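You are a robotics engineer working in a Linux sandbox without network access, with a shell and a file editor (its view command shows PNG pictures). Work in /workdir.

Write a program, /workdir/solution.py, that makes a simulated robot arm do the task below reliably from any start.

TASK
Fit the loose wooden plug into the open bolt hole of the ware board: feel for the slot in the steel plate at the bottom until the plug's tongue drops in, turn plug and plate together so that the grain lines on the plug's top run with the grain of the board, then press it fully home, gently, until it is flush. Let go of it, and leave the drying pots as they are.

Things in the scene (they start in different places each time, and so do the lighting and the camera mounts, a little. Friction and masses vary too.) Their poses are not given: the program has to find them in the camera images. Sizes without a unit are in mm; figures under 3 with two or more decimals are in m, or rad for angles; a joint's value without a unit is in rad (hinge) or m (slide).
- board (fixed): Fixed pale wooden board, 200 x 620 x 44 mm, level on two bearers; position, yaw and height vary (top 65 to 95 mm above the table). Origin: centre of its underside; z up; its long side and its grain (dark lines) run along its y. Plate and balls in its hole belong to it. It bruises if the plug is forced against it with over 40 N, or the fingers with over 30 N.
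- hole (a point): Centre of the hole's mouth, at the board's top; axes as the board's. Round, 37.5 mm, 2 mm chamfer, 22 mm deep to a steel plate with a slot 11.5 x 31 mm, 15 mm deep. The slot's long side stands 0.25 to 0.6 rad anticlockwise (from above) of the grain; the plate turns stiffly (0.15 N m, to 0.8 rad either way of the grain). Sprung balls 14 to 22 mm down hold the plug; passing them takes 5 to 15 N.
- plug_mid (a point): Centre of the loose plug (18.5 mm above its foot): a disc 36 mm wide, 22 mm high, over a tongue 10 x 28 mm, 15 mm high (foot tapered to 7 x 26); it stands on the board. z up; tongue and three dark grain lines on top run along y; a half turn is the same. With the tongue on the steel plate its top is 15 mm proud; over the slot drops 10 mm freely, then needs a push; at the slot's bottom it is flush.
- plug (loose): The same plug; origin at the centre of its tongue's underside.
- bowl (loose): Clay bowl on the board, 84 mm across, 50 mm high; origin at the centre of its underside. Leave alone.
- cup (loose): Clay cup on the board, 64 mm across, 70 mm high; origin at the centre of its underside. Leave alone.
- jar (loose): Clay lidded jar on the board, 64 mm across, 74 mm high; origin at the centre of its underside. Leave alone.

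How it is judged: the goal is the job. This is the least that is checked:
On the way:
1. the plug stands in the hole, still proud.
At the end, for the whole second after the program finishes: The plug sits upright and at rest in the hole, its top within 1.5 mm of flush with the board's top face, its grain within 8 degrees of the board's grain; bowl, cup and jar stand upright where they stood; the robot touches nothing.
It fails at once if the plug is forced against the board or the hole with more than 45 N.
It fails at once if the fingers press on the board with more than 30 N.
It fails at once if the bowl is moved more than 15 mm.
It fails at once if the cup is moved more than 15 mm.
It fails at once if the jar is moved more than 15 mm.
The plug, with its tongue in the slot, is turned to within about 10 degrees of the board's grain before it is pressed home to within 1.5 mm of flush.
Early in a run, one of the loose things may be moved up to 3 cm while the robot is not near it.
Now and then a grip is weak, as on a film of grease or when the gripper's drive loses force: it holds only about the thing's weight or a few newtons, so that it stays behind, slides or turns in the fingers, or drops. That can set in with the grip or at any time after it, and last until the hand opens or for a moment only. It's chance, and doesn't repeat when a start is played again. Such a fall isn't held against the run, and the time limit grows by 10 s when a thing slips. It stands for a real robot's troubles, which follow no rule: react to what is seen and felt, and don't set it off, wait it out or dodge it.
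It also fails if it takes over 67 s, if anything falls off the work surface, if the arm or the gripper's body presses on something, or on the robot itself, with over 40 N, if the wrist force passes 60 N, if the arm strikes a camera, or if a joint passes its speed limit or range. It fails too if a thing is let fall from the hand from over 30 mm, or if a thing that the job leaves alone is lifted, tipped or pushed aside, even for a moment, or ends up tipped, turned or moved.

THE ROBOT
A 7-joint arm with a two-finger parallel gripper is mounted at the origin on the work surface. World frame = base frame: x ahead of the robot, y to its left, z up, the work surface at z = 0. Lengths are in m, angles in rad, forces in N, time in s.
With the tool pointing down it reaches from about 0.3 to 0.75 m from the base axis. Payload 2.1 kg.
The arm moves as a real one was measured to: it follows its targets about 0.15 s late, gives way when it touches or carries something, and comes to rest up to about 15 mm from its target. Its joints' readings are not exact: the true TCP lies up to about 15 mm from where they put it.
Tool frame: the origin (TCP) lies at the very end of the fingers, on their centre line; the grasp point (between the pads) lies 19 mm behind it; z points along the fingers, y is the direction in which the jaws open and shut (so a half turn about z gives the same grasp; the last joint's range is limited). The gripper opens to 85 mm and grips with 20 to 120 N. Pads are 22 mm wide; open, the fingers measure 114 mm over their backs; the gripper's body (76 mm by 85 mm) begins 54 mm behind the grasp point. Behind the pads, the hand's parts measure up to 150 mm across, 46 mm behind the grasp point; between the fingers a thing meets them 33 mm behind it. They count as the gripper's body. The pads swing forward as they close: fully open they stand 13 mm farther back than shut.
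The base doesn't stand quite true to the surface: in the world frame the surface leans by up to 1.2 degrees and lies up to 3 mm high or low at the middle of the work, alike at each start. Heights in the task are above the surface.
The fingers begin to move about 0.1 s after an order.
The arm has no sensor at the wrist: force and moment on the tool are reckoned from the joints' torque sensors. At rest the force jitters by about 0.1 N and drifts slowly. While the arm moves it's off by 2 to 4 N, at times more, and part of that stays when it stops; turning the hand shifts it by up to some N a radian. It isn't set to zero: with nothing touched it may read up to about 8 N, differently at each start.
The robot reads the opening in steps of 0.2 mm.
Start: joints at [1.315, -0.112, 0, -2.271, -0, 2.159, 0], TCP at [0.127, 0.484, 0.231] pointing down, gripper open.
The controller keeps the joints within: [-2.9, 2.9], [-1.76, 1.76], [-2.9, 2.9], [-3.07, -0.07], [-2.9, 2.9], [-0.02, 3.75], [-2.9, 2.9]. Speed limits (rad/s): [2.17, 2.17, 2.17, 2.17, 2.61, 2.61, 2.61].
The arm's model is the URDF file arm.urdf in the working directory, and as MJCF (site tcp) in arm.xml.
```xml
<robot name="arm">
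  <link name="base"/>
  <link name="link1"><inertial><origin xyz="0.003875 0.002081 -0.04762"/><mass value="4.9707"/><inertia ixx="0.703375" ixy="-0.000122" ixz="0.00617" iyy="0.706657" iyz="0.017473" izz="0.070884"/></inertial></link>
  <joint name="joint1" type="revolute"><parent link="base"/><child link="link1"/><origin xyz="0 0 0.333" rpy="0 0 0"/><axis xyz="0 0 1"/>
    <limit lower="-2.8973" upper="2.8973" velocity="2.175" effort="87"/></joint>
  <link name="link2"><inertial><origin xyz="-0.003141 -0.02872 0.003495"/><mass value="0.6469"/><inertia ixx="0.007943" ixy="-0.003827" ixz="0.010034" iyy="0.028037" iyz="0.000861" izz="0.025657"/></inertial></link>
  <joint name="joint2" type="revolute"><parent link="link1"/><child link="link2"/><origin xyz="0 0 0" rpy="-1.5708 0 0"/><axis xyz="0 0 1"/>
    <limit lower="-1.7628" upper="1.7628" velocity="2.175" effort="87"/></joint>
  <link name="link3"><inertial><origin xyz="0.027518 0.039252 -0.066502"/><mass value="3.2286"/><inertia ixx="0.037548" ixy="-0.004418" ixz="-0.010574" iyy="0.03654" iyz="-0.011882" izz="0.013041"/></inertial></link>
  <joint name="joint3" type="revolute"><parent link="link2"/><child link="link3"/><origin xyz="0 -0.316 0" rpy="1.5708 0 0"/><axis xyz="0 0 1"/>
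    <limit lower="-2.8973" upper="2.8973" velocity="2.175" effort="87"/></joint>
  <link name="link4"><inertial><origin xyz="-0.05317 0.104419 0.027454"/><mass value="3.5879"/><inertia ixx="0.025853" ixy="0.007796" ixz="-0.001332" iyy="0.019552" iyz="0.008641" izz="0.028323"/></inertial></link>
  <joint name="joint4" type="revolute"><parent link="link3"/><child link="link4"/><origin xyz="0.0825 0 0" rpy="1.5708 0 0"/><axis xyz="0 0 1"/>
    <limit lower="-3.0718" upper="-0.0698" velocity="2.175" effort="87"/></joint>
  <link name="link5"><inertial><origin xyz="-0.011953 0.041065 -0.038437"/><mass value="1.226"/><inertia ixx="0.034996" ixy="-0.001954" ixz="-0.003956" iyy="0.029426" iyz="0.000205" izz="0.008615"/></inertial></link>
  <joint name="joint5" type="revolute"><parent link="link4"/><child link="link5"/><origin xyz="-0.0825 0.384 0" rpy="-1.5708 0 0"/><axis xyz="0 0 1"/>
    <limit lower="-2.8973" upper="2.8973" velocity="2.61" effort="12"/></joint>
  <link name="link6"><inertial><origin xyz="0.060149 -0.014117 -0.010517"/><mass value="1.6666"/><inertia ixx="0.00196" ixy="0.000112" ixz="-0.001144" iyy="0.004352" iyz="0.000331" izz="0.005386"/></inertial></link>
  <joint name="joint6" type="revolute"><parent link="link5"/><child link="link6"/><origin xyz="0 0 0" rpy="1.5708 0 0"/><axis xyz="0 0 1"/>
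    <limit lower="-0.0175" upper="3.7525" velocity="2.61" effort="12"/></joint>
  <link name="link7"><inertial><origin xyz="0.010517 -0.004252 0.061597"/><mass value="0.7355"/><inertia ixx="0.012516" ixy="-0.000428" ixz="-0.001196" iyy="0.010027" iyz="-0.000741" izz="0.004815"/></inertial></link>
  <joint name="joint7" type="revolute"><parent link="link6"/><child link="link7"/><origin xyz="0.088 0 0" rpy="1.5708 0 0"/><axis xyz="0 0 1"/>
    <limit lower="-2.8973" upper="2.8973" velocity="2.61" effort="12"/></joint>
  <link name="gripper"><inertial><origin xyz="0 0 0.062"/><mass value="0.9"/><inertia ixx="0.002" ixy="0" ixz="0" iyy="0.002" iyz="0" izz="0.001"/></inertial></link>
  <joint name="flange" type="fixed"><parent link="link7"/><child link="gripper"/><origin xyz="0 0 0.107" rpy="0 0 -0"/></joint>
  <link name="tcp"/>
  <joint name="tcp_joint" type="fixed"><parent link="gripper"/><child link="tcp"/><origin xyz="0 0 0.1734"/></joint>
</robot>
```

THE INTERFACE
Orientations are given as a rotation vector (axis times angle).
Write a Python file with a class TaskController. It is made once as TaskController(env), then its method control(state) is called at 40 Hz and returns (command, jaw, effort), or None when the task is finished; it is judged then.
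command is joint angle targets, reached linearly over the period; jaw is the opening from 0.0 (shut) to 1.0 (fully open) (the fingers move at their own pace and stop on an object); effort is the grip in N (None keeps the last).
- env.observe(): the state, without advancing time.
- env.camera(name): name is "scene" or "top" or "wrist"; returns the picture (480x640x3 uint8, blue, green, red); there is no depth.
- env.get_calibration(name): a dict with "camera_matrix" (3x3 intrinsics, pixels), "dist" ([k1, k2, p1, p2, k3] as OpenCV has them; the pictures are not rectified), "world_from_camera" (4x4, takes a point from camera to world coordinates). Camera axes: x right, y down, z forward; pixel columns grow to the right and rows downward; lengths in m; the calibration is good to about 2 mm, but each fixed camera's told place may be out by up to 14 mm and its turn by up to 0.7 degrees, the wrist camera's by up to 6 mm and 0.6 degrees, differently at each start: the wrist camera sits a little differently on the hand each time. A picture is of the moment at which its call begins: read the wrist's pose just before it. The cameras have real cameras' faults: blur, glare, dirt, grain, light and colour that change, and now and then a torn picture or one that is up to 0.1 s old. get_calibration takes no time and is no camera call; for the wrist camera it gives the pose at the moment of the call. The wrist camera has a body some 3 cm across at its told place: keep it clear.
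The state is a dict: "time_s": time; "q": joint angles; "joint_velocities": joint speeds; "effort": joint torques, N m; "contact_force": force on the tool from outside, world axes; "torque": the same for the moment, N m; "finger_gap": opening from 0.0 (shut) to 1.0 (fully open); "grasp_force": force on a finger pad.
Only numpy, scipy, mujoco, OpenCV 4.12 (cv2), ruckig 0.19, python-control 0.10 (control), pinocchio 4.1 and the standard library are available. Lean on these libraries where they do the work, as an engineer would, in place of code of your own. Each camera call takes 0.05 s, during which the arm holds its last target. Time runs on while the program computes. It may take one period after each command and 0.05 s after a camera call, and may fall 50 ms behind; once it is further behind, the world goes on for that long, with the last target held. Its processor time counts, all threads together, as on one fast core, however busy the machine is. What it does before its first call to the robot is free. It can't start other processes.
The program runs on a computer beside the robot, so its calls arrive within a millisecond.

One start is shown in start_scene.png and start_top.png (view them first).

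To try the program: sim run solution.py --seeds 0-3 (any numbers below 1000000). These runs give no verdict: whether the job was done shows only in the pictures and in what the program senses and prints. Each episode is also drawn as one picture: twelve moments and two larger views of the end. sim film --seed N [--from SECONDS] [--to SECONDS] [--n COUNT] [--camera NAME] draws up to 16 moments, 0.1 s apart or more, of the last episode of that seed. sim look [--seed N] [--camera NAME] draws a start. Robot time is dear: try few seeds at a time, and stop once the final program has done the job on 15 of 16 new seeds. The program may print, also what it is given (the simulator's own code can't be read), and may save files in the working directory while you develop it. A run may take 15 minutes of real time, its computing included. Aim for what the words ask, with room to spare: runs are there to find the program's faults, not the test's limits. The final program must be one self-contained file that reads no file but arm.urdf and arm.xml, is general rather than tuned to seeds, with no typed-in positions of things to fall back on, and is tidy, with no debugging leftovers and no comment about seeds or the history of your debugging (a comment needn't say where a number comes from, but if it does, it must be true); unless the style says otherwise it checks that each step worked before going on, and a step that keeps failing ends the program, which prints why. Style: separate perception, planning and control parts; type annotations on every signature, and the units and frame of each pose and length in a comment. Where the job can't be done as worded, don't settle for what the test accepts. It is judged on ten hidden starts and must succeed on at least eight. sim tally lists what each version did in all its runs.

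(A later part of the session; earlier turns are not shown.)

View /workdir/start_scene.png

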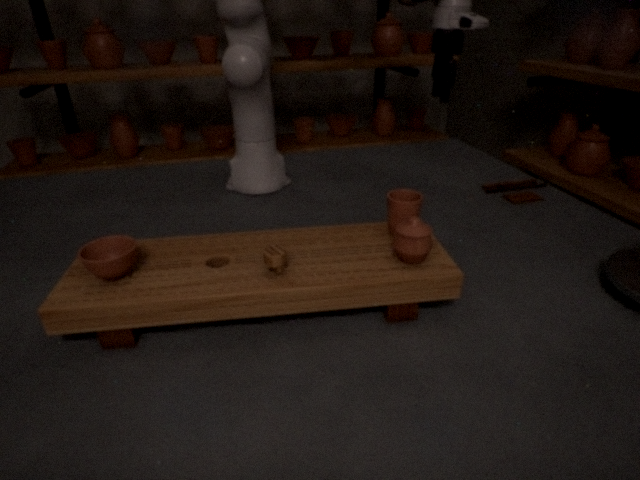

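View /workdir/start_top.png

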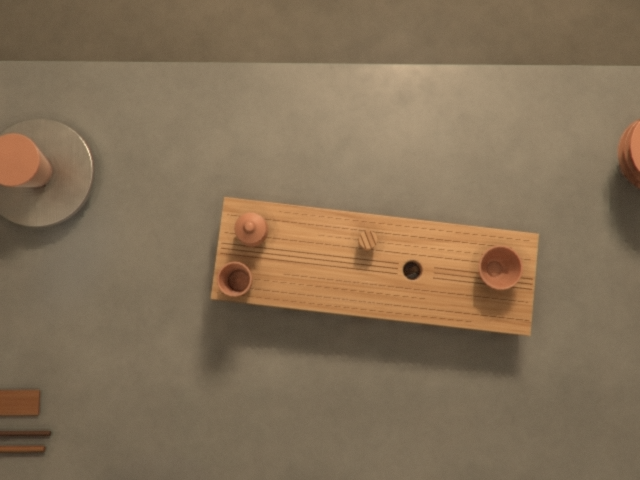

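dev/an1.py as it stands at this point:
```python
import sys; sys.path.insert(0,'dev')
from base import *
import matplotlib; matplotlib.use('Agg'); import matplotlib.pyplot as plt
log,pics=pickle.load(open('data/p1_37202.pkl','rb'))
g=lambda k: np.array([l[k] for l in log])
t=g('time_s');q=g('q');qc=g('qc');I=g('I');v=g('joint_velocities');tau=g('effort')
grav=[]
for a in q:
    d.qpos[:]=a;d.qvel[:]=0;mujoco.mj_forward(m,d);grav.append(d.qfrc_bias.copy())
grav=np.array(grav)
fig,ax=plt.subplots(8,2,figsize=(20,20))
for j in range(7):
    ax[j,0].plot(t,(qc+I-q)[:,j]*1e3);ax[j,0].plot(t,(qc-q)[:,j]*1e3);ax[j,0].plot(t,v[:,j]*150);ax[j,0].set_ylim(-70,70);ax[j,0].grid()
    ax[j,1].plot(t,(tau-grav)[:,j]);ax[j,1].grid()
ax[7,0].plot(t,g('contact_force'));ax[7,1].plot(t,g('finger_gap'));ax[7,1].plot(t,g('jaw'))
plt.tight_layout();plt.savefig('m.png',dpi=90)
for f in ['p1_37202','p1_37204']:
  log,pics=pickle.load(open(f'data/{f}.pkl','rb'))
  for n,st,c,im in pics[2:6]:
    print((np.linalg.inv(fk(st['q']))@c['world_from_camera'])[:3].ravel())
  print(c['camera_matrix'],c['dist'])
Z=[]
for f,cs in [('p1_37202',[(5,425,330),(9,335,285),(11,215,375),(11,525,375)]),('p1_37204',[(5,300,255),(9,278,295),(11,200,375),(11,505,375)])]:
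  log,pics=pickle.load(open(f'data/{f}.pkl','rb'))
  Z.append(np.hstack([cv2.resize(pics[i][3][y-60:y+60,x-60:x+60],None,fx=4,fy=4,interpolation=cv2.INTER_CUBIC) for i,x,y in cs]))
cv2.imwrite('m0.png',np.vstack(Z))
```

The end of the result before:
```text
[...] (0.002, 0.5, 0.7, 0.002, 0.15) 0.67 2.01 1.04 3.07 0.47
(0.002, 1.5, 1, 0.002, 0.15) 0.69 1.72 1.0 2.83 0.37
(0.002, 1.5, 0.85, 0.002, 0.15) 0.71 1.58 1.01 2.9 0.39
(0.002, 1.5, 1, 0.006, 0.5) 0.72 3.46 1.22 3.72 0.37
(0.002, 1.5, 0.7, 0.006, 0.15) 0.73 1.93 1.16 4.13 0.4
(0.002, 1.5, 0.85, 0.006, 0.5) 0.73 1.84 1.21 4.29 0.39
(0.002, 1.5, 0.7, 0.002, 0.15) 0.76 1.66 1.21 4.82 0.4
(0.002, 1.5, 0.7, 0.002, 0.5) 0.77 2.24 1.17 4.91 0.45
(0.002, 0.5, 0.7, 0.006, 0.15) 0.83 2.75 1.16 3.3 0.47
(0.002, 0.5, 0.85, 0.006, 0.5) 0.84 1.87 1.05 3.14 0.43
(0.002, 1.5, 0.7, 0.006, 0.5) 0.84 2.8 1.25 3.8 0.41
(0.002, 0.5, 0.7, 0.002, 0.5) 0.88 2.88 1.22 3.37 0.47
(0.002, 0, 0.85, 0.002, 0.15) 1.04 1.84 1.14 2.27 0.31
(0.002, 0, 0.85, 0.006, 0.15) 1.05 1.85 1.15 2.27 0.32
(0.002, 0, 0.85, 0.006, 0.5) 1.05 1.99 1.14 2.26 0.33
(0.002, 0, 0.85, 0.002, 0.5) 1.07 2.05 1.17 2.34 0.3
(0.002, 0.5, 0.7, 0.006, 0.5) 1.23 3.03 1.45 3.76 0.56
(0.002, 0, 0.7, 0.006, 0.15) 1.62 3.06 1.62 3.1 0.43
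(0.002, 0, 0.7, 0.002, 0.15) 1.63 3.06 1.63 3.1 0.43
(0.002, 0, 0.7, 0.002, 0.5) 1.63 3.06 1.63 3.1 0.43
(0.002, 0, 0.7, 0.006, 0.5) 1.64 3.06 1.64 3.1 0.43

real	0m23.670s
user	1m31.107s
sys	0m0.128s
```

```bash
cd /workdir; cat > solution.py <<'E'
"""Fit the wooden plug into the ware board's bolt hole, turn it to the grain and press it flush.

Units are m, rad, N and s unless a comment says otherwise. A pose is a 4x4 matrix, and
`a_from_b` takes a point from frame b to frame a. The frames:

world  the arm's base frame, as the joint readings give it
tool   origin at the TCP, z along the fingers, y the way the jaws move
hole   origin at the centre of the hole's mouth, z out of the board, y along its grain
plug   origin at the centre of the plug's TOP face, z out of it, y along its lines and tongue

The joint readings are too coarse for this fit, so the wrist camera measures fingertips, board
and plug against each other before each step, and the readings only carry the short move after.
"""
from __future__ import annotations

from collections import deque
from dataclasses import dataclass
from enum import Enum
from typing import Any, Callable, Generator, Iterator, Optional

import cv2
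import mujoco
import numpy as np
import ruckig
from scipy.ndimage import gaussian_filter1d
from scipy.optimize import least_squares
from scipy.signal import find_peaks
from scipy.spatial.transform import Rotation

Array = np.ndarray
State = dict[str, Any]
Command = tuple[Array, float, float]  # joint targets (rad), jaw (0 to 1), grip (N)
Steps = Generator[Command, None, Any]  # a piece of the job: one command per period

PERIOD = 0.025  # s

# The things, in m.
BOARD_SIZE = (0.200, 0.620)
BOARD_TOP = 0.080  # middle of the range of the board's top, world z
HOLE_RADIUS, HOLE_CHAMFER, HOLE_DEPTH = 0.01875, 0.002, 0.022
PLUG_WIDTH, PLUG_HEIGHT = 0.036, 0.037
PROUD_ON_PLATE, PROUD_ON_BALLS = 0.015, 0.005  # the plug's top, hole z
SLOT_RANGE = (0.25, 0.6)  # rad from the grain, about hole z
PLATE_RANGE = 0.8  # rad either way of the grain
SLOT_PLAY = 0.055  # rad that the tongue can turn either way in the slot
BOLD_LINES = (-0.010, 0.0, 0.010)  # x of the three bold lines, in the hole and plug frames alike
PLUG_LINE_ENDS = (0.0139, 0.0171, 0.0139)  # half lengths of the plug's lines, plug y

# The hand, in m.
FULL_GAP = 0.085
PAD_HALF_WIDTH, PAD_THICKNESS = 0.011, 0.007
FINGER_LINK, FINGER_SHUT_ANGLE = 0.057, -0.103  # the link on which a pad swings (m, rad)

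X, Y, Z = np.eye(3)


class Failure(Exception):
    """The job cannot go on."""


class Setback(Exception):
    """A step did not work; it is worth looking afresh and trying again."""


# ----------------------------------------------------------------------------------------------
# Geometry
# ----------------------------------------------------------------------------------------------

def pose(position: Any = (0.0, 0.0, 0.0), turn: Any = (0.0, 0.0, 0.0)) -> Array:
    """The pose with this position (m) and rotation vector (rad)."""
    result = np.eye(4)
    result[:3, :3] = cv2.Rodrigues(np.asarray(turn, float))[0]
    result[:3, 3] = position
    return result


def inverse(a_from_b: Array) -> Array:
    return np.linalg.inv(a_from_b)


def apply(a_from_b: Array, points: Array) -> Array:
    """Points (..., 3) of frame b in frame a (m)."""
    return points @ a_from_b[:3, :3].T + a_from_b[:3, 3]


def turn_between(start: Array, end: Array) -> Array:
    """Rotation vector (rad) from one pose to another, in the frame both are given in."""
    return Rotation.from_matrix(end[:3, :3] @ start[:3, :3].T).as_rotvec()


def distance(start: Array, end: Array) -> float:
    """Distance (m) between the origins of two poses given in one frame."""
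    return float(np.linalg.norm(end[:3, 3] - start[:3, 3]))


def half_turn_angle(angle: float) -> float:
    """The angle (rad) within a quarter turn of 0 that is the same up to half turns."""
    return (angle + np.pi / 2) % np.pi - np.pi / 2


def grain_angle(a_from_b: Array) -> float:
    """Angle (rad) of b's y axis from a's, about a's z, up to half turns."""
    return half_turn_angle(np.arctan2(-a_from_b[0, 1], a_from_b[1, 1]))


def tilt(a_from_b: Array) -> float:
    """Angle (rad) between the z axes of two frames."""
    return float(np.arccos(np.clip(a_from_b[2, 2], -1.0, 1.0)))


def grid(*axes: Any) -> Array:
    """All combinations of the axes' values, in an array with one more dimension than axes."""
    return np.stack(np.meshgrid(*axes, indexing="ij"), axis=-1).astype(float)


def span(reach: float, step: float) -> Array:
    """Values from -reach to reach, `step` apart."""
    count = round(reach / step)
    return np.arange(-count, count + 1) * step


def poses_around(centre: Array, *axes: Any) -> Array:
    """Poses (n, 4, 4) moved from `centre` along (m) and about (rad) its own x, y and z."""
    moves = grid(*axes).reshape(-1, 6)
    result = np.tile(np.eye(4), (len(moves), 1, 1))
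    result[:, :3, :3] = Rotation.from_rotvec(moves[:, 3:]).as_matrix()
    result[:, :3, 3] = moves[:, :3]
    return centre @ result


def fingertip_setback(gap: float) -> float:
    """How far (m) the fingertips stand behind the TCP at this opening (m)."""
    sine = np.sin(FINGER_SHUT_ANGLE) + gap / 2 / FINGER_LINK
    return float(FINGER_LINK * (np.cos(FINGER_SHUT_ANGLE) - np.sqrt(1 - sine ** 2)))


# ----------------------------------------------------------------------------------------------
# Perception
# ----------------------------------------------------------------------------------------------

class View:
    """One picture with its camera; `camera` is the camera's pose in the frame points come in."""

    def __init__(self, picture: Array, calibration: dict[str, Array], camera: Array) -> None:
        self.matrix, self.distortion = calibration["camera_matrix"], calibration["dist"]
        self.camera = camera
        blue, green, red = cv2.split(picture.astype(np.float32))
        self.light = 0.15 * blue + 0.45 * green + 0.4 * red + 5.0
        self.warmth = (red - blue) / (red + green + blue + 15.0)  # wood is warm, the table grey

    def project(self, points: Array) -> Array:
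        """Pixels (..., 2) of points (..., 3) in m."""
        seen = apply(inverse(self.camera), points)
        x, y = seen[..., 0] / seen[..., 2], seen[..., 1] / seen[..., 2]
        k1, k2, p1, p2, k3 = self.distortion
        r2 = x * x + y * y
        gain = 1 + r2 * (k1 + r2 * (k2 + r2 * k3)) + 2 * (p1 * y + p2 * x)
        bent = np.stack([x * gain + p2 * r2, y * gain + p1 * r2], axis=-1)
        return bent * np.diag(self.matrix)[:2] + self.matrix[:2, 2]

    def sample(self, channel: Array, points: Array) -> Array:
        """A channel's values at points (rows, columns, 3) in m; NaN outside the picture."""
        pixels = self.project(points).astype(np.float32)
        return cv2.remap(channel, pixels, None, cv2.INTER_LINEAR, borderValue=np.nan)

    def slide(self, point: Array, frame: Array, height: float) -> Array:
        """Where the sight line through `point` has z = `height`; all in `frame`, in m."""
        eye = apply(inverse(frame), self.camera[:3, 3])
        return eye + (point - eye) * (height - eye[2]) / (point[2] - eye[2])


class Look(Enum):
    """What a mark looks like when it is crossed."""
    LINE = "a dark line"
    BRIGHTER = "a step from dark to bright"
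    WARMER = "a step from grey to the colour of wood"


@dataclass
class Marks:
    """Points (n, 3) on lines or edges of a thing, in m in the thing's frame."""
    look: Look
    points: Array
    across: Array  # unit vectors across the mark, to its brighter or warmer side
    along: Array  # unit vectors along the mark
    weight: float = 1.0

    def __post_init__(self) -> None:
        self.points = self.points.reshape(-1, 3)
        self.across = np.broadcast_to(self.across, self.points.shape)
        self.along = np.broadcast_to(self.along, self.points.shape)

    def channel(self, view: View) -> Array:
        return view.warmth if self.look is Look.WARMER else view.light


@dataclass
class Fit:
    pose: Array  # the thing's pose in the view's frame
    support: list[float]  # for each group of marks, the share found where the pose puts them


def contrast(view: View, marks: list[Marks], poses: Array, flank: float) -> Array:
    """How clearly (0 to 1) the marks show at each pose (n, 4, 4), judged `flank` m either side."""
    total = np.zeros(len(poses))
    for group in marks:
        before, on, after = (
            view.sample(group.channel(view),
                        (group.points + side * flank * group.across) @ poses[:, :3, :3].mT
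                        + poses[:, None, :3, 3])
            for side in (-1, 0, 1))
        if group.look is Look.LINE:
            shown = (1 - on / np.minimum(before, after)) / 0.3
        elif group.look is Look.BRIGHTER:
            shown = (1 - before / after) / 0.4
        else:
            shown = (after - before) / 0.1
        total += np.clip(np.nan_to_num(shown), 0, 1).mean(axis=1)
    return total / len(marks)


def clearest(view: View, marks: list[Marks], poses: Array, flank: float) -> Array:
    """The one of the poses (n, 4, 4) at which the marks show best."""
    return poses[np.argmax(contrast(view, marks, poses, flank))]


def find_marks(view: View, group: Marks, at: Array, reach: float) -> tuple[Array, Array]:
    """Search `reach` m either side of each mark of a thing at pose `at`.

    Returns how far (m) across each mark was found, and whether it was.
    """
    step, blur, margin = 0.0002, 2.5, 8  # m, steps, steps
    offsets = span(reach + margin * step, step)
    profiles = np.mean([
        view.sample(group.channel(view), apply(
            at, (group.points + shift * group.along)[:, None]
            + group.across[:, None] * offsets[:, None]))
        for shift in (-0.0005, 0.0, 0.0005)], axis=0)
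    if group.look is Look.WARMER:
        response = gaussian_filter1d(profiles, 1.5 * blur, order=1) * blur / 0.008
    else:
        order = 2 if group.look is Look.LINE else 1
        response = (gaussian_filter1d(profiles, blur, order=order) * blur ** order
                    / profiles.mean(axis=1, keepdims=True) / 0.02)
    response = np.nan_to_num(response)
    best = response[:, margin:-margin].argmax(axis=1) + margin
    left, peak, right = (response[np.arange(len(best)), best + i] for i in (-1, 0, 1))
    found = (peak > 1) & (peak > left) & (peak > right)
    fraction = 0.5 * (left - right) / np.where(found, left - 2 * peak + right, np.inf)
    return offsets[best] + step * fraction, found


def fit_pose(view: View, marks: list[Marks], start: Array, spread: Any,
             reaches: tuple[float, ...]) -> Fit:
    """Fit a thing's pose to its marks, searching for them once per reach (m).

    `spread` is how far `start` may be out along (m) and about (rad) its own x, y and z.
    """
    spread = np.asarray(spread)
    move, support = np.zeros(6), []

    def moved(scaled: Array) -> Array:
        return start @ pose(scaled[:3] * spread[:3], scaled[3:] * spread[3:])

    for reach in reaches:
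        at, columns = moved(move), []
        for group in marks:
            offsets, found = find_marks(view, group, at, reach)
            seen = (group.points + group.across * offsets[:, None])[found]
            pixels = view.project(apply(at, seen))
            along = view.project(apply(at, seen + 1e-4 * group.along[found])) - pixels
            normals = along[:, ::-1] * (1, -1) / np.linalg.norm(along, axis=1, keepdims=True)
            columns.append((group.points[found], pixels, normals, np.full(len(seen), group.weight)))
        points, pixels, normals, weights = (np.concatenate(part) for part in zip(*columns))

        def misses(scaled: Array) -> Array:  # pixels
            return ((view.project(apply(moved(scaled), points)) - pixels) * normals).sum(axis=1)

        for _ in range(3):  # reweight, so that stray marks drop out
            trust = weights / np.hypot(0.7, misses(move) * 0.002 / reach)
            move = least_squares(lambda scaled: np.r_[misses(scaled) * trust, scaled], move,
                                 method="lm", ftol=1e-3).x
        ends = np.cumsum([len(column[0]) for column in columns])[:-1]
        support = [hits.sum() / len(group.points)
                   for hits, group in zip(np.split(np.abs(misses(move)) < 1.3, ends), marks)]
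    return Fit(moved(move), support)


def find_dark_spot(view: View, frame: Array, reach: tuple[float, float]) -> Array:
    """The centre (m, in `frame`) of the hole-sized dark spot within `reach` (m) of its origin."""
    step, border = 0.002, 15  # m, steps
    points = grid(span(reach[0] + border * step, step), span(reach[1] + border * step, step), 0)
    points = points[:, :, 0]
    light = cv2.GaussianBlur(np.nan_to_num(view.sample(view.light, apply(frame, points)), nan=1.0),
                             (0, 0), 1.0)
    wider_than_hole = cv2.getStructuringElement(cv2.MORPH_ELLIPSE, (23, 23))
    darkness = 1 - light / cv2.morphologyEx(light, cv2.MORPH_CLOSE, wider_than_hole)
    darkness = cv2.GaussianBlur(darkness, (0, 0), 4.0)[border:-border, border:-border]
    if darkness.max() < 0.2:
        raise Setback("the hole is not to be seen")
    return points[border:-border, border:-border][np.unravel_index(darkness.argmax(),
                                                                   darkness.shape)]


def survey_from_top(view: View) -> tuple[Array, Array]:
    """Rough world_from_hole, and the board's centre (m, hole frame), from the top camera."""
    step = 0.002  # m
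    points = grid(np.arange(0.2, 0.95, step), span(0.55, step), BOARD_TOP)[:, :, 0]
    warmth = np.nan_to_num(view.sample(cv2.GaussianBlur(view.warmth, (0, 0), 1.2), points))
    levels = cv2.normalize(warmth, None, 0, 255, cv2.NORM_MINMAX, cv2.CV_8U)
    wood = cv2.threshold(levels, 0, 255, cv2.THRESH_OTSU)[1]
    wood = cv2.morphologyEx(wood, cv2.MORPH_OPEN, np.ones((7, 7), np.uint8))
    outlines = cv2.findContours(wood, cv2.RETR_EXTERNAL, cv2.CHAIN_APPROX_SIMPLE)[0]
    if not outlines:
        raise Setback("the top camera shows no wood")
    columns, rows = max(outlines, key=cv2.contourArea).reshape(-1, 2).T
    centre, size, degrees = cv2.minAreaRect(points[rows, columns, :2].astype(np.float32))
    if not np.allclose(sorted(size), BOARD_SIZE, atol=0.05):
        raise Setback("the top camera shows nothing of the board's size")
    yaw = half_turn_angle(np.radians(degrees + 90 * (size[0] > size[1])))
    world_from_board = pose((*centre, BOARD_TOP), yaw * Z)
    hole = find_dark_spot(view, world_from_board, (0.02, 0.2))
    return world_from_board @ pose(hole), -hole


def measure_mount(view: View, gap: float) -> Array:
    """tool_from_camera, corrected by the fingertips, open by `gap` m, in a view in the tool frame."""
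    def pad_edges(side: int) -> list[Marks]:
        inner, outer = side * gap / 2, side * (gap / 2 + PAD_THICKNESS)
        end = grid(-PAD_HALF_WIDTH, np.linspace(inner + side * 0.002, outer - side * 0.001, 6), 0)
        inside = grid(np.linspace(-0.007, 0.008, 8), inner, 0)
        back = grid(-PAD_HALF_WIDTH, outer, np.linspace(-0.008, -0.002, 6))
        return [Marks(Look.BRIGHTER, end, -X, Y), Marks(Look.BRIGHTER, inside, -side * Y, X),
                Marks(Look.BRIGHTER, back, side * Y, Z)]

    marks = pad_edges(1) + pad_edges(-1)
    tips = pose(-fingertip_setback(gap) * Z)
    rough = clearest(view, marks, poses_around(
        tips, span(0.014, 0.001), span(0.010, 0.001), span(0.009, 0.003), 0, 0, 0), 0.0012)
    fit = fit_pose(view, marks, rough, (0.004,) * 3 + (0.004, 0.004, 0.01), (0.0015, 0.001))
    if min(fit.support) < 0.3:
        raise Setback("the fingertips are not clear in the wrist picture")
    return tips @ inverse(fit.pose) @ view.camera


class BoardTracker:
    """Keeps world_from_hole up to date from wrist pictures."""

    def __init__(self, rough: Array) -> None:
        self.pose = rough  # world_from_hole
        length = span(0.24, 0.005)  # hole y
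        self.marks = [
            Marks(Look.LINE, grid(BOLD_LINES, length[np.abs(length) > 0.045], 0), X, Y),
            Marks(Look.WARMER, grid(-BOARD_SIZE[0] / 2, length, 0), X, Y),
            Marks(Look.WARMER, grid(BOARD_SIZE[0] / 2, length, 0), -X, Y)]
        self.learnt: list[Marks] = []

    def plate_outline(self, view: View) -> Marks:
        """The dark plate as it shows between the hole's near rim and the foot of its far wall."""
        angles = np.linspace(0, 2 * np.pi, 60, endpoint=False)
        outward = np.c_[np.cos(angles), np.sin(angles), np.zeros_like(angles)]
        points, across = [], []
        for own, other in ((HOLE_CHAMFER, HOLE_DEPTH), (HOLE_DEPTH, HOLE_CHAMFER)):
            for direction in outward:
                point = HOLE_RADIUS * direction - own * Z
                if np.hypot(*view.slide(point, self.pose, -other)[:2]) < HOLE_RADIUS - 0.001:
                    points.append(point)
                    across.append(direction)
        if not points:
            raise Setback("the camera does not look into the hole")
        return Marks(Look.BRIGHTER, np.array(points), np.array(across), np.cross(across, Z))

    def acquire(self, view: View) -> None:
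        """Find the empty hole, the board's height and its lean from a rough pose."""
        spot = find_dark_spot(view, self.pose, (0.05, 0.05))
        guesses = np.concatenate([
            poses_around(self.pose @ pose(view.slide(spot, self.pose, rise - HOLE_DEPTH / 2)),
                         span(0.003, 0.0015), 0, HOLE_DEPTH / 2, 0, 0, span(0.07, 0.01))
            for rise in span(0.04, 0.004)])
        rough = clearest(view, self.marks, guesses, 0.003)
        fit = fit_pose(view, [self.plate_outline(view)] + self.marks, rough,
                       (0.005,) * 3 + (0.02,) * 3, (0.004, 0.003, 0.0015))
        if fit.support[0] < 0.5 or min(fit.support[1:]) < 0.15:
            raise Setback("the board is not clear in the wrist picture")
        self.pose = fit.pose

    def learn_grain(self, view: View) -> None:
        """Note the thin lines and where the bold ones stop, for when the plug hides the hole."""
        step = 0.0002  # m
        across, along = span(0.095, step), span(0.05, 0.002)
        light = view.sample(view.light, apply(self.pose, grid(across, along, 0)[:, :, 0]))
        ridges = np.nan_to_num(gaussian_filter1d(light, 3, axis=0, order=2) * 9 / light)
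        lines = across[find_peaks(np.median(ridges, axis=1), height=0.04, distance=30)[0]]
        lines = lines[np.abs(lines) > HOLE_RADIUS + 0.005]
        learnt = [Marks(Look.LINE, grid(lines, span(0.2, 0.01), 0), X, Y)] if len(lines) else []
        for side in (-1, 1):
            ends = Marks(Look.BRIGHTER, grid(BOLD_LINES, side * 0.038, 0), -side * Y, X, 2.0)
            offsets, found = find_marks(view, ends, self.pose, 0.013)
            if not found.all() or np.ptp(offsets) > 0.001:
                raise Setback("the grain round the hole is not clear in the wrist picture")
            ends.points += offsets.mean() * ends.across
            learnt.append(ends)
        self.learnt = learnt

    def update(self, view: View, hole_open: bool) -> None:
        marks = self.marks + self.learnt + ([self.plate_outline(view)] if hole_open else [])
        fit = fit_pose(view, marks, self.pose, (0.002,) * 3 + (0.005,) * 3, (0.004, 0.002, 0.0012))
        if fit.support[0] < 0.12:
            raise Setback("the board is not clear in the wrist picture")
        self.pose = fit.pose


PLUG_MARKS = [
    *(Marks(Look.LINE, grid(x, span(end - 0.003, 0.002), 0), X, Y)
      for x, end in zip(BOLD_LINES, PLUG_LINE_ENDS)),
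    *(Marks(Look.BRIGHTER, np.c_[BOLD_LINES, side * np.array(PLUG_LINE_ENDS), np.zeros(3)],
            side * Y, X) for side in (-1, 1))]
PLUG_FREE = (0.003, 0.003, 0.005, 0.05, 0.05, 0.1)  # spreads (m, rad) of a pose fit
PLUG_STANDING = (0.003, 0.003, 0.0002, 0.005, 0.005, 0.1)


def fit_plug(view: View, guess: Array, spread: Any = PLUG_FREE) -> Optional[Array]:
    """world_from_plug near a guess of it, or None if the plug's top is not there."""
    rough = clearest(view, PLUG_MARKS, poses_around(
        guess, span(0.004, 0.001), span(0.004, 0.001), 0, 0, 0, span(0.15, 0.05)), 0.002)
    fit = fit_pose(view, PLUG_MARKS, rough, spread, (0.002, 0.001))
    lines, ends = fit.support[:3], fit.support[3:]
    return fit.pose if min(lines) > 0.6 and sum(ends) > 0.9 else None


def plug_in_hole(view: View, world_from_hole: Array) -> Optional[Array]:
    """world_from_plug if the plug sits in the hole."""
    guesses = poses_around(world_from_hole, span(0.001, 0.001), span(0.001, 0.001),
                           np.arange(0, PROUD_ON_PLATE + 0.003, 0.0015), 0, 0, span(np.pi / 2, 0.06))
    return fit_plug(view, clearest(view, PLUG_MARKS, guesses, 0.002))


def plug_on_board(view: View, world_from_hole: Array) -> Optional[Array]:
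    """world_from_plug if the plug stands anywhere on the board in view."""
    step = 0.0008  # m
    points = grid(span(0.12, step), span(0.26, step), PLUG_HEIGHT)[:, :, 0]
    light = np.nan_to_num(view.sample(view.light, apply(world_from_hole, points)), nan=1.0)
    closed = cv2.morphologyEx(light, cv2.MORPH_CLOSE, np.ones((7, 7), np.uint8))
    darkness = np.clip(1 - light / closed, 0, 0.4)
    patch = grid(span(0.024, step), span(0.024, step), 0)[:, :, 0]
    middle, candidates = len(patch) // 2, []
    for yaw in np.arange(-np.pi / 2, np.pi / 2, np.pi / 24):
        x, y, _ = np.moveaxis(apply(pose(turn=-yaw * Z), patch), -1, 0)
        lines = sum(np.exp(-((x - line) / 0.0013) ** 2) * (np.abs(y) < end)
                    for line, end in zip(BOLD_LINES, PLUG_LINE_ENDS))
        match = cv2.matchTemplate(darkness, lines.astype(np.float32), cv2.TM_CCOEFF_NORMED)
        _, score, _, (column, row) = cv2.minMaxLoc(np.nan_to_num(match))
        candidates.append((score, pose(points[row + middle, column + middle], yaw * Z)))
    for _, guess in sorted(candidates, key=lambda candidate: -candidate[0])[:4]:
        plug = fit_plug(view, world_from_hole @ guess)
        if plug is not None and abs((inverse(world_from_hole) @ plug)[2, 3] - PLUG_HEIGHT) < 0.007:
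            return plug
    return None


# ----------------------------------------------------------------------------------------------
# Planning
# ----------------------------------------------------------------------------------------------

GRIP_DEPTH = 0.0075  # m of the plug's side between the pads; the rest is free to enter the slot
TIP_CLEARANCE = 0.0015  # m, least height of the fingertips, hole z
CARRY_CLEARANCE = 0.005  # m between the carried plug's foot and the board
READY_GAP = 0.056  # m, opening of the fingers round the plug
ENTRY_ANGLE = SLOT_RANGE[1] + 0.05  # rad from the grain at which the feeling starts
POINTING_DOWN = pose(turn=np.pi * X)  # the tool in a frame with z up, jaws along its y


@dataclass(frozen=True)
class Pace:
    speed: float  # m/s
    acceleration: float  # m/s^2
    turn_rate: float  # rad/s


TRAVEL, CAREFUL = Pace(0.40, 0.7, 1.2), Pace(0.08, 0.2, 0.9)


class Stage(Enum):
    """How far the job has got."""
    LOOSE = "out of the hole"
    ON_PLATE = "in the hole, on the plate"
    ASKEW = "in the slot, askew to the grain"
    PROUD = "in the slot, with the grain, proud"
    HOME = "flush, with the grain"


def stage_of(hole_from_plug: Array) -> Stage:
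    height = hole_from_plug[2, 3]
    if np.hypot(*hole_from_plug[:2, 3]) > 0.006 or height > PROUD_ON_PLATE + 0.006:
        return Stage.LOOSE
    if height > (PROUD_ON_PLATE + PROUD_ON_BALLS) / 2:
        return Stage.ON_PLATE
    if height > PROUD_ON_BALLS / 2:
        return Stage.ASKEW if abs(grain_angle(hole_from_plug)) > np.radians(4.5) else Stage.PROUD
    return Stage.HOME


def hand_over(world_from_thing: Array, height: float, gap: float) -> Array:
    """world_from_tool with the fingertips, open by `gap` m, `height` m up the thing's z axis."""
    return world_from_thing @ pose((height - fingertip_setback(gap)) * Z) @ POINTING_DOWN


def nearest_half_turn(world_from_plug: Array, reference: Array) -> Array:
    """The plug's pose or its half turn, whichever has its y nearer to that of `reference`."""
    flipped = world_from_plug[:3, 1] @ reference[:3, 1] < 0
    return world_from_plug @ pose(turn=np.pi * Z * flipped)


def straight_path(start: Array, end: Array, pace: Pace) -> Iterator[Array]:
    """Poses, one per period, along a jerk-limited straight line; all in one frame."""
    shift, turn = end[:3, 3] - start[:3, 3], turn_between(start, end)
    length = max(np.linalg.norm(shift), np.linalg.norm(turn) * pace.speed / pace.turn_rate, 1e-6)
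    request, timing = ruckig.InputParameter(1), ruckig.Trajectory(1)
    request.current_position, request.target_position = [0.0], [length]
    request.max_velocity, request.max_acceleration = [pace.speed], [pace.acceleration]
    request.max_jerk = [6 * pace.acceleration]
    ruckig.Ruckig(1).calculate(request, timing)
    for time in np.arange(PERIOD, timing.duration + PERIOD, PERIOD):
        share = timing.at_time(min(time, timing.duration))[0][0] / length
        between = pose(turn=share * turn) @ start
        between[:3, 3] = start[:3, 3] + share * shift
        yield between


class Kinematics:
    """The arm's model; poses are world_from_tool and Jacobians are in world axes."""

    USED = [0, 1, 3, 4, 5, 6]  # the third joint keeps its angle, which keeps the elbow up

    def __init__(self) -> None:
        self.model = mujoco.MjModel.from_xml_path("arm.xml")
        self.data = mujoco.MjData(self.model)

    def forward(self, q: Array) -> Array:
        self.data.qpos[:] = q
        mujoco.mj_fwdPosition(self.model, self.data)
        result = pose(self.data.site("tcp").xpos)
        result[:3, :3] = self.data.site("tcp").xmat.reshape(3, 3)
        return result

    def jacobian(self, q: Array, at_flange: bool = False) -> Array:
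        self.forward(q)
        result, hand = np.zeros((6, 7)), self.data.body("gripper")
        point = hand.xpos if at_flange else self.data.site("tcp").xpos
        mujoco.mj_jac(self.model, self.data, result[:3], result[3:], point, hand.id)
        return result

    def inertial_torque(self, q: Array, acceleration: Array) -> Array:
        self.forward(q)
        result = np.zeros(7)
        mujoco.mj_mulM(self.model, self.data, result, acceleration)
        return result

    def joint_motion(self, q: Array, motion: Array) -> Array:
        """The joint motion (rad) for a small motion (m, rad; world axes) of the tool."""
        result = np.zeros(7)
        result[self.USED] = np.linalg.solve(self.jacobian(q)[:, self.USED], motion)
        return result

    def inverse(self, goal: Array, near: Array) -> Array:
        q = near
        for _ in range(10):
            now = self.forward(q)
            error = np.r_[goal[:3, 3] - now[:3, 3], turn_between(now, goal)]
            if np.abs(error).max() < 1e-6:
                low, high = self.model.jnt_range.T
                if np.all((q > low + 0.05) & (q < high - 0.05)):
                    return q
                break
            q = q + self.joint_motion(q, error)
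        raise Failure("a pose is out of the arm's reach")


# ----------------------------------------------------------------------------------------------
# Control
# ----------------------------------------------------------------------------------------------

class Servo:
    """Turns tool poses into joint targets for an arm that is a lagging spring with dry friction.

    A target is set off from the wanted joint angles by as much as makes the arm's springs give
    the torque that the motion, the friction and the load ask for. The figures are rounded from
    a fit to the arm's logged torques.
    """

    JOINT_SPRING = np.diag([40.0, 32, 50, 26, 35, 25, 10])  # N m/rad
    JOINT_DAMPER = np.diag([4.0, 6, 5, 5, 3, 2, 1])  # N m s/rad
    FLANGE_SPRING = np.diag([700.0] * 3 + [14.0] * 3)  # N/m, N m/rad
    FLANGE_DAMPER = np.diag([30.0] * 3 + [1.8] * 3)  # N s/m, N m s/rad
    FRICTION = np.array([0.82, 1.25, 0.66, 0.9, 1.0, 0.88, 0.49])  # N m
    SAG = np.array([0.0, -1.45, 0.0, 0.65, 0.0, 0.0, 0.05])  # N m of weight left uncarried
    LAG = 4  # periods
    PUSH_SPRING = 850.0  # N/m along the push

    def __init__(self, kinematics: Kinematics, q: Array) -> None:
        self.kinematics = kinematics
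        self.load = self.SAG.copy()  # N m, trimmed while the arm is free
        self.reset(q)

    def reset(self, q: Array) -> None:
        """Take these joint angles (rad) as the wanted ones, at rest."""
        self.wanted = deque([np.array(q)] * self.LAG, maxlen=self.LAG)
        self.speed = np.zeros(7)  # rad/s
        self.goal = self.kinematics.forward(q)  # world_from_tool

    def target(self, q: Array, torque: Array) -> Array:
        """The target at which the arm, standing at `q`, gives this torque besides its load."""
        flange = self.kinematics.jacobian(q, at_flange=True)
        spring = self.JOINT_SPRING + flange.T @ self.FLANGE_SPRING @ flange
        return q + np.linalg.solve(spring, torque + self.load)

    def advance(self, goal: Array) -> tuple[Array, Array]:
        """Move the wanted pose on to `goal`; returns its joint angles and the motion's torque."""
        q = self.kinematics.inverse(goal, self.wanted[-1])
        speed = (q - self.wanted[-1]) / PERIOD
        flange = self.kinematics.jacobian(q, at_flange=True)
        torque = ((self.JOINT_DAMPER + flange.T @ self.FLANGE_DAMPER @ flange) @ speed
                  + self.kinematics.inertial_torque(q, np.clip((speed - self.speed) / PERIOD, -4, 4)))
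        self.wanted.append(q)
        self.speed, self.goal = speed, goal
        return q, torque

    def track(self, goal: Array, measured: Array) -> Array:
        """Follow `goal` (world_from_tool) through free space."""
        error = self.wanted[0] - measured
        q, torque = self.advance(goal)
        slide = np.clip((self.speed + error / 0.15) / 0.002, -1, 1)
        self.load += 0.5 * PERIOD * self.FRICTION * np.clip(error / 0.002, -1, 1)
        self.load = np.clip(self.load, self.SAG - 1.5, self.SAG + 1.5)
        return self.target(q, torque + self.FRICTION * slide)

    def push(self, goal: Array, measured: Array, direction: Array) -> Array:
        """Pull the tool to `goal` by a spring along `direction` (world), yielding sideways."""
        q, torque = self.advance(goal)
        lead = max(0.0, (goal[:3, 3] - self.kinematics.forward(measured)[:3, 3]) @ direction)
        stopped = self.kinematics.inverse(pose(-lead * direction) @ goal, q)
        onward = self.kinematics.joint_motion(stopped, np.r_[direction, 0, 0, 0])
        slide = np.clip((0.01 * onward + self.speed) / 0.004, -1, 1)
        press = self.kinematics.jacobian(stopped)[:3].T @ direction * self.PUSH_SPRING * lead
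        return self.target(stopped, torque + self.FRICTION * slide + press)

    def rest(self, measured: Array) -> Array:
        """Stand still where the arm is, held by its own friction."""
        return self.target(measured, np.zeros(7))


class Robot:
    """The arm's and the hand's motions. Each is a generator of commands."""

    GRIP = 50.0  # N
    FORCE_LIMIT = 33.0  # N

    def __init__(self, state: State) -> None:
        self.state = state
        self.kinematics = Kinematics()
        self.servo = Servo(self.kinematics, state["q"])
        self.opening = FULL_GAP  # m, as ordered
        self.force_zero = np.array(state["contact_force"])  # N, world

    @property
    def tool(self) -> Array:
        """world_from_tool by the joint readings."""
        return self.kinematics.forward(self.state["q"])

    @property
    def gap(self) -> float:
        """The opening (m)."""
        return self.state["finger_gap"] * FULL_GAP

    @property
    def force(self) -> Array:
        """Force on the tool (N, world) since it was last zeroed."""
        return self.state["contact_force"] - self.force_zero

    def command(self, target: Array) -> Command:
        return target, self.opening / FULL_GAP, self.GRIP

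    def move(self, goal: Array, pace: Pace, tolerance: float = 0.002,
             watch: Callable[[], None] = lambda: None) -> Steps:
        """Go straight to `goal` (world_from_tool) and wait a moment to get within `tolerance` m."""
        for step in straight_path(self.servo.goal, goal, pace):
            watch()
            yield self.command(self.servo.track(step, self.state["q"]))
        for count in range(32):
            still = np.abs(self.state["joint_velocities"]).max() < 0.02
            if count >= Servo.LAG and still and distance(self.tool, goal) < tolerance:
                return
            watch()
            yield self.command(self.servo.track(goal, self.state["q"]))
        if distance(self.tool, goal) > 0.008:
            raise Failure("the arm is held back from where it should go")

    def rest(self, duration: float) -> Steps:
        """Stand still for `duration` s."""
        for _ in range(round(duration / PERIOD)):
            yield self.command(self.servo.rest(self.state["q"]))

    def zero_force(self) -> Steps:
        readings = []
        for command in self.rest(0.15):
            yield command
            readings.append(self.state["contact_force"])
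        self.force_zero = np.mean(readings, axis=0)

    def set_jaws(self, opening: float) -> Steps:
        """Order an opening (m) and stand still until the fingers have stopped."""
        self.opening = opening
        yield from self.rest(0.2)
        for _ in range(15):
            before = self.gap
            yield from self.rest(0.075)
            if abs(self.gap - before) < 0.0003:
                return

    def end_push(self) -> Steps:
        """Take the push off, and go on from where the tool is."""
        yield from self.rest(0.2)
        third = self.servo.wanted[-1][2]
        near = np.array(self.state["q"])
        near[2] = third
        self.servo.reset(self.kinematics.inverse(self.tool, near))


class Descent:
    """Lowers the tool along the board's normal with a limited force, and turns it meanwhile."""

    def __init__(self, robot: Robot, world_from_hole: Array, floor: float) -> None:
        self.robot, self.world_from_hole = robot, world_from_hole
        self.floor = floor  # m, hole z, that the TCP is not to pass
        self.start = inverse(world_from_hole) @ robot.servo.goal  # hole_from_tool
        self.wanted = self.start[2, 3]  # m, hole z of the TCP
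        self.turned = 0.0  # rad about hole z since the start
        self.heights = deque([np.inf], maxlen=12)  # m, hole z of the TCP in the last periods

    @property
    def height(self) -> float:
        """Hole z of the TCP (m)."""
        return (inverse(self.world_from_hole) @ self.robot.tool)[2, 3]

    @property
    def force(self) -> float:
        """Force (N) with which the tool is felt to bear down."""
        return self.robot.force @ self.world_from_hole[:3, 2]

    @property
    def landed(self) -> bool:
        return self.height < self.floor + 0.0008

    def step(self, speed: float, force: float) -> Command:
        """Go down at `speed` (m/s) unless that takes more than `force` (N)."""
        if np.linalg.norm(self.robot.force) > Robot.FORCE_LIMIT:
            raise Setback("the force rose too high")
        height = self.height
        self.heights.append(height)
        lowest = max(height - force / Servo.PUSH_SPRING, self.floor - max(0.0, height - self.floor))
        self.wanted = np.clip(lowest, self.wanted - speed * PERIOD, self.wanted + speed * PERIOD)
        goal = pose(turn=self.turned * Z) @ self.start
        goal[:3, 3] = (*self.start[:2, 3], self.wanted)
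        return self.robot.command(self.robot.servo.push(
            self.world_from_hole @ goal, self.robot.state["q"], -self.world_from_hole[:3, 2]))

    def lower(self, speed: float, force: float) -> Steps:
        """Go down until the floor is reached or the tool stands against `force` (N)."""
        for _ in range(round(6.0 / PERIOD)):
            yield self.step(speed, force)
            pushing = (self.height - self.wanted) * Servo.PUSH_SPRING > force - 0.5
            if self.landed or (pushing and np.ptp(self.heights) < 0.0003):
                return

    def turn(self, angle: float, rate: float, force: float,
             until: Callable[[], bool] = lambda: False) -> Steps:
        """Turn to `angle` (rad from the start) at `rate` (rad/s), bearing down with `force` (N)."""
        while self.turned != angle and not until():
            self.turned = float(np.clip(angle, self.turned - rate * PERIOD,
                                        self.turned + rate * PERIOD))
            yield self.step(0.02, force)
        for _ in range(2 * Servo.LAG):
            yield self.step(0.02, force)


class TaskController:
    """Looks how far the job has got, does the next step, and looks again."""

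    MAX_SETBACKS = 5
    INSERT_FORCE, FEEL_FORCE, PRESS_FORCE = 9.0, 6.0, 23.0  # N

    def __init__(self, env: Any) -> None:
        cv2.setNumThreads(1)
        self.env = env
        self.robot = Robot(env.observe())
        self.tool_from_camera = (inverse(self.robot.tool)
                                 @ env.get_calibration("wrist")["world_from_camera"])
        self.board = BoardTracker(np.eye(4))
        self.plug = np.eye(4)  # world_from_plug as last seen
        self.tool_from_plug = np.eye(4)  # while the plug is held
        self.job = self.run()

    def control(self, state: State) -> Optional[Command]:
        self.robot.state = state
        try:
            return next(self.job, None)
        except Failure as reason:
            self.report(f"giving up: {reason}")
            return None

    def report(self, text: str) -> None:
        print(f"{self.robot.state['time_s']:5.1f} s  {text}")

    # Looking

    @property
    def hole_from_plug(self) -> Array:
        return inverse(self.board.pose) @ self.plug

    def picture(self, name: str) -> View:
        """A picture from this camera, in the world frame."""
        self.robot.state = self.env.observe()
        calibration = self.env.get_calibration(name)
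        camera = (self.robot.tool @ self.tool_from_camera if name == "wrist"
                  else calibration["world_from_camera"])
        return View(self.env.camera(name), calibration, camera)

    def look(self, measure: Callable[[View], Array], camera: str = "wrist",
             agreement: float = 0.001) -> Steps:
        """Stand still and measure a pose until two pictures agree on it within `agreement` m."""
        yield from self.robot.rest(0.2)
        results, reason = [], Setback("the pictures do not agree")
        for _ in range(5):
            try:
                result = measure(self.picture(camera))
            except Setback as setback:
                reason = setback
            else:
                if any(distance(result, earlier) < agreement for earlier in results):
                    return result
                results.append(result)
            yield from self.robot.rest(PERIOD)
        raise reason

    def look_at_plug(self, expected: Array, spread: Any = PLUG_FREE,
                     hole_open: bool = False) -> Steps:
        """Measure the board, and the plug near where it is expected (world_from_plug)."""
        def measure(view: View) -> Array:
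            self.board.update(view, hole_open)
            plug = fit_plug(view, expected, spread)
            if plug is None:
                raise Setback("the plug is not where it should be")
            return plug

        self.plug = yield from self.look(measure)

    def find_plug(self, view: View) -> Array:
        """world_from_plug, wherever the plug is in the view."""
        self.board.update(view, hole_open=False)
        for search in (plug_in_hole, plug_on_board):
            plug = search(view, self.board.pose)
            if plug is not None:
                return nearest_half_turn(plug, self.board.pose)
        raise Setback("the plug is not to be seen")

    def overlook(self, position: Any) -> Steps:
        """Take the open hand to `position` (m, hole frame) with its jaws along the grain."""
        self.robot.opening = FULL_GAP
        yield from self.robot.move(self.board.pose @ pose(position) @ POINTING_DOWN, TRAVEL)

    def survey(self) -> Steps:
        """Find the board and the hole, and correct the wrist camera's mount."""
        def from_top(view: View) -> Array:
            nonlocal centre
            self.board.pose, centre = survey_from_top(view)
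            return self.board.pose

        def acquire(view: View) -> Array:
            self.board.acquire(view)
            return self.board.pose

        def mount(view: View) -> Array:
            view.camera = self.tool_from_camera
            return measure_mount(view, self.robot.gap)

        def learn(view: View) -> Array:
            self.board.acquire(view)
            self.board.learn_grain(view)
            return self.board.pose

        centre = np.zeros(3)  # of the board, hole frame
        yield from self.look(from_top, "top", agreement=0.01)
        yield from self.overlook(centre / 2 + (-0.01, 0.0, 0.16))
        yield from self.look(acquire, agreement=0.002)
        yield from self.overlook(centre / 2 + (-0.015, 0.0, 0.085))
        self.tool_from_camera = yield from self.look(mount)
        yield from self.look(learn)

    # Doing

    def grip(self, depth: float, spread: Any) -> Steps:
        """Take the plug by the top `depth` m of its side, jaws along its tongue."""
        self.robot.opening = READY_GAP
        yield from self.robot.move(hand_over(self.plug, 0.015, PLUG_WIDTH), TRAVEL)
        yield from self.look_at_plug(self.plug, spread)
        for _ in range(3):
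            yield from self.robot.move(hand_over(self.plug, -depth, PLUG_WIDTH), CAREFUL, 0.0005)
            yield from self.look_at_plug(self.plug, spread)
            if distance(self.robot.tool, hand_over(self.plug, -depth, PLUG_WIDTH)) < 0.0009:
                break
        yield from self.robot.set_jaws(0.0)
        if abs(self.robot.gap - PLUG_WIDTH) > 0.003:
            raise Setback("the fingers did not close on the plug")
        self.tool_from_plug = inverse(self.robot.tool) @ self.plug

    def feel_grip(self) -> None:
        if abs(self.robot.gap - PLUG_WIDTH) > 0.003:
            raise Setback("the plug has left the fingers")

    def check_grip(self) -> Steps:
        """See that the plug still sits in the fingers as it did."""
        expected = self.robot.tool @ self.tool_from_plug
        yield from self.look_at_plug(expected)
        slip = inverse(expected) @ self.plug
        self.report(f"slip {slip[:3, 3] * 1e3} {np.degrees(turn_between(np.eye(4), slip))}")
        if distance(expected, self.plug) > 0.0025 or np.linalg.norm(turn_between(expected, self.plug)) > 0.1:
            raise Setback("the plug has slipped in the fingers")
        self.tool_from_plug = inverse(self.robot.tool) @ self.plug

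    def carry_to(self, hole_from_plug: Array, tolerance: float = 0.002) -> Steps:
        goal = self.board.pose @ hole_from_plug @ inverse(self.tool_from_plug)
        yield from self.robot.move(goal, CAREFUL, tolerance, self.feel_grip)

    def bring_to_hole(self) -> Steps:
        """Lift the held plug a little, and hold it over the hole at the entry angle."""
        height = PLUG_HEIGHT + CARRY_CLEARANCE
        yield from self.carry_to(pose(CARRY_CLEARANCE * Z) @ self.hole_from_plug)
        yield from self.check_grip()
        entry = pose(height * Z, ENTRY_ANGLE * Z)
        for _ in range(4):
            yield from self.carry_to(entry, 0.0005)
            yield from self.check_grip()
            self.report(f"over hole {self.hole_from_plug[:3, 3] * 1e3}")
            if np.hypot(*self.hole_from_plug[:2, 3]) < 0.0008:
                return

    def seat_and_turn(self) -> Steps:
        """Lower the held plug onto the plate, feel for the slot, and turn the plate to the grain."""
        floor = TIP_CLEARANCE - fingertip_setback(PLUG_WIDTH)
        start = grain_angle(self.hole_from_plug)
        yield from self.robot.zero_force()
        descent = Descent(self.robot, self.board.pose, floor)
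        top_over_tcp = self.hole_from_plug[2, 3] - descent.height
        yield from descent.lower(0.02, self.INSERT_FORCE)
        self.report(f"lowered: the plug's top is {(descent.height + top_over_tcp) * 1e3:.1f} mm "
                    f"proud at {descent.force:.0f} N")
        if descent.height + top_over_tcp > PROUD_ON_PLATE + 0.003:
            raise Setback("the plug did not go down to the plate")
        for end in (SLOT_RANGE[0] - 0.2, PLATE_RANGE, -PLATE_RANGE):
            if not descent.landed:
                yield from descent.turn(end - start, 0.3, self.FEEL_FORCE, lambda: descent.landed)
        if not descent.landed:
            raise Setback("the tongue did not find the slot")
        self.report(f"the tongue is in, {start + descent.turned:.2f} rad from the grain")
        # The plate trails the tongue by their play: go past the grain by that much, and back.
        past = -np.sign(start + descent.turned) * SLOT_PLAY
        yield from descent.turn(past - start, 0.4, self.FEEL_FORCE)
        yield from descent.turn(-start, 0.4, self.FEEL_FORCE)
        yield from self.robot.end_push()

    def let_go(self, height: float) -> Steps:
        """Open the fingers, and raise the TCP straight up to `height` (m, hole z)."""
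        yield from self.robot.end_push()
        if self.robot.gap > PLUG_WIDTH / 2:
            yield from self.robot.set_jaws(READY_GAP)
        rise = max(0.0, height - (inverse(self.board.pose) @ self.robot.tool)[2, 3])
        yield from self.robot.move(pose(rise * self.board.pose[:3, 2]) @ self.robot.servo.goal, TRAVEL)
        yield from self.robot.set_jaws(READY_GAP)

    def press(self) -> Steps:
        """Press on the middle of the plug's top with the shut fingertips until it stops."""
        yield from self.robot.set_jaws(0.0)
        above = hand_over(self.board.pose, self.hole_from_plug[2, 3] + 0.005, 0.0)
        yield from self.robot.move(above, CAREFUL, 0.001)
        yield from self.robot.zero_force()
        descent = Descent(self.robot, self.board.pose, -0.02)
        yield from descent.lower(0.012, self.PRESS_FORCE)
        self.report(f"pressed to {descent.height * 1e3:.1f} mm with {descent.force:.0f} N")

    def run(self) -> Steps:
        try:
            yield from self.survey()
        except Setback as reason:
            raise Failure(str(reason)) from reason
        for _ in range(8):
            try:
                self.plug = yield from self.look(self.find_plug, agreement=0.002)
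                stage = stage_of(self.hole_from_plug)
                self.report(f"the plug is {stage.value} {self.hole_from_plug[:3, 3] * 1e3} {np.degrees(grain_angle(self.hole_from_plug)):.1f}")
                if stage is Stage.HOME:
                    return
                if stage is Stage.PROUD:
                    yield from self.press()
                else:
                    if stage is Stage.LOOSE:
                        self.plug = self.board.pose @ pose((*self.hole_from_plug[:2, 3], PLUG_HEIGHT), grain_angle(self.hole_from_plug) * Z)
                    depth = min(GRIP_DEPTH, self.hole_from_plug[2, 3] - TIP_CLEARANCE)
                    yield from self.grip(depth, PLUG_STANDING)
                    if stage is Stage.LOOSE:
                        yield from self.bring_to_hole()
                    yield from self.seat_and_turn()
                yield from self.let_go(0.025)
            except Setback as reason:
                self.report(f"setback: {reason}")
                yield from self.let_go(0.06)
        raise Failure("too many tries")
E
cat > dev/rec.py <<'E'
"""Development wrapper: runs solution.py and records pictures and states."""
import sys, pickle, time, os, traceback
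import numpy as np
np.set_printoptions(precision=2,suppress=True,linewidth=170)
sys.path.insert(0,'/workdir')
import solution as S
class Env:
    def __init__(s,env): s.env=env; s.pics=[]; s.owner=None
    def observe(s): return s.env.observe()
    def get_calibration(s,n): return s.env.get_calibration(n)
    def camera(s,n):
        st=s.env.observe(); c=s.env.get_calibration(n); im=s.env.camera(n); o=s.owner
        s.pics.append(dict(name=n,st=st,cal=c,im=im,X=o.tool_from_camera.copy(),board=o.board.pose.copy(),plug=o.plug.copy())); return im
class Rec(S.TaskController):
    def __init__(s,env):
        e=Env(env); e.owner=s; s.log=[]; super().__init__(e)
    def control(s,st):
        try: c=super().control(st)
        except Exception: traceback.print_exc(file=sys.stdout); c=None
        if c is not None: s.log.append(dict(st,u=c[0],jaw=c[1],goal=s.robot.servo.goal,wanted=s.robot.servo.wanted[0],load=s.robot.servo.load.copy(),board=s.board.pose,zero=s.robot.force_zero))
        if c is None or st['time_s']>65.5 and not hasattr(s,'saved'):
            s.saved=1; n=f'data/r{int(time.time()*100)%10000000:07d}.pkl'; print(n); pickle.dump((s.log,s.env.pics,s.board.learnt),open(n,'wb'))
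        return c
TaskController=Rec
E
cat > dev/off1.py <<'E'
import sys,pickle,time; sys.path.insert(0,'.')
from solution import *
np.set_printoptions(precision=2,suppress=True,linewidth=170)
cv2.setNumThreads(1)
K=Kinematics()
def sh(T): return f'{T[:3,3]*1e3} {np.degrees(Rotation.from_matrix(T[:3,:3]).as_euler("xyz"))}'
def tm(f,*a):
    t=time.time()
    try: r=f(*a)
    except Setback as e: print('SETBACK',e); r=None
    print(f'   [{f.__name__} {time.time()-t:.3f}]',end=' '); return r
for f in ['p1_37202','p1_37204']:
    log,pics=pickle.load(open(f'data/{f}.pkl','rb'))
    _,st,c,im=pics[0]; H,ctr=tm(survey_from_top,View(im,c,c['world_from_camera'])); print(sh(H),ctr*1e3)
    X0=inverse(K.forward(pics[3][1]['q']))@pics[3][2]['world_from_camera']
    for i in (5,6,7,8,9,11):
        _,st,c,im=pics[i]; Xc=tm(measure_mount,View(im,c,X0),st['finger_gap']*.085)
        if Xc is not None: print(i,sh(Xc@inverse(X0)))
    V=lambda i:View(pics[i][3],pics[i][2],K.forward(pics[i][1]['q'])@Xc)
    B=BoardTracker(H); tm(B.acquire,V(3));print(sh(B.pose)); tm(B.acquire,V(4));print(sh(B.pose)); tm(B.learn_grain,V(4)); print([np.unique(m.points[:,0])*1e3 for m in B.learnt],[m.points[0,1]*1e3 for m in B.learnt])
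    for i in range(3,12):
        tm(B.update,V(i),False); print(i,sh(B.pose),end=''); p=tm(plug_on_board,V(i),B.pose); print(None if p is None else sh(inverse(B.pose)@p), tm(plug_in_hole,V(i),B.pose))
c=pickle.load(open('data/p1_37202.pkl','rb'))[1][0][2]
for f in [f'pics/look_{i}.png' for i in range(1,9)]+['start_top.png']:
    r=tm(survey_from_top,View(cv2.imread(f),c,c['world_from_camera'])); print(r and (sh(r[0]),r[1]*1e3))
E
OMP_NUM_THREADS=1 python dev/off1.py
```

```text
   [survey_from_top 0.037] [553.7  -97.21  80.  ] [  0.     0.   -22.72] [ 2. 68. -0.]
SETBACK the fingertips are not clear in the wrist picture
   [measure_mount 0.041] SETBACK the fingertips are not clear in the wrist picture
   [measure_mount 0.040] SETBACK the fingertips are not clear in the wrist picture
   [measure_mount 0.039] SETBACK the fingertips are not clear in the wrist picture
   [measure_mount 0.040] SETBACK the fingertips are not clear in the wrist picture
   [measure_mount 0.040] SETBACK the fingertips are not clear in the wrist picture
   [measure_mount 0.041] 
Traceback (most recent call last):
  File "/workdir/dev/off1.py", line 20, in <module>
    B=BoardTracker(H); tm(B.acquire,V(3));print(sh(B.pose)); tm(B.acquire,V(4));print(sh(B.pose)); tm(B.learn_grain,V(4)); print([np.unique(m.points[:,0])*1e3 for m in B.learnt],[m.points[0,1]*1e3 for m in B.learnt])
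                                    ~^^^
  File "/workdir/dev/off1.py", line 19, in <lambda>
    V=lambda i:View(pics[i][3],pics[i][2],K.forward(pics[i][1]['q'])@Xc)
                                          ~~~~~~~~~~~~~~~~~~~~~~~~~~^~~
ValueError: matmul: Input operand 1 does not have enough dimensions (has 0, gufunc core with signature (n?,k),(k,m?)->(n?,m?) requires 1)
```

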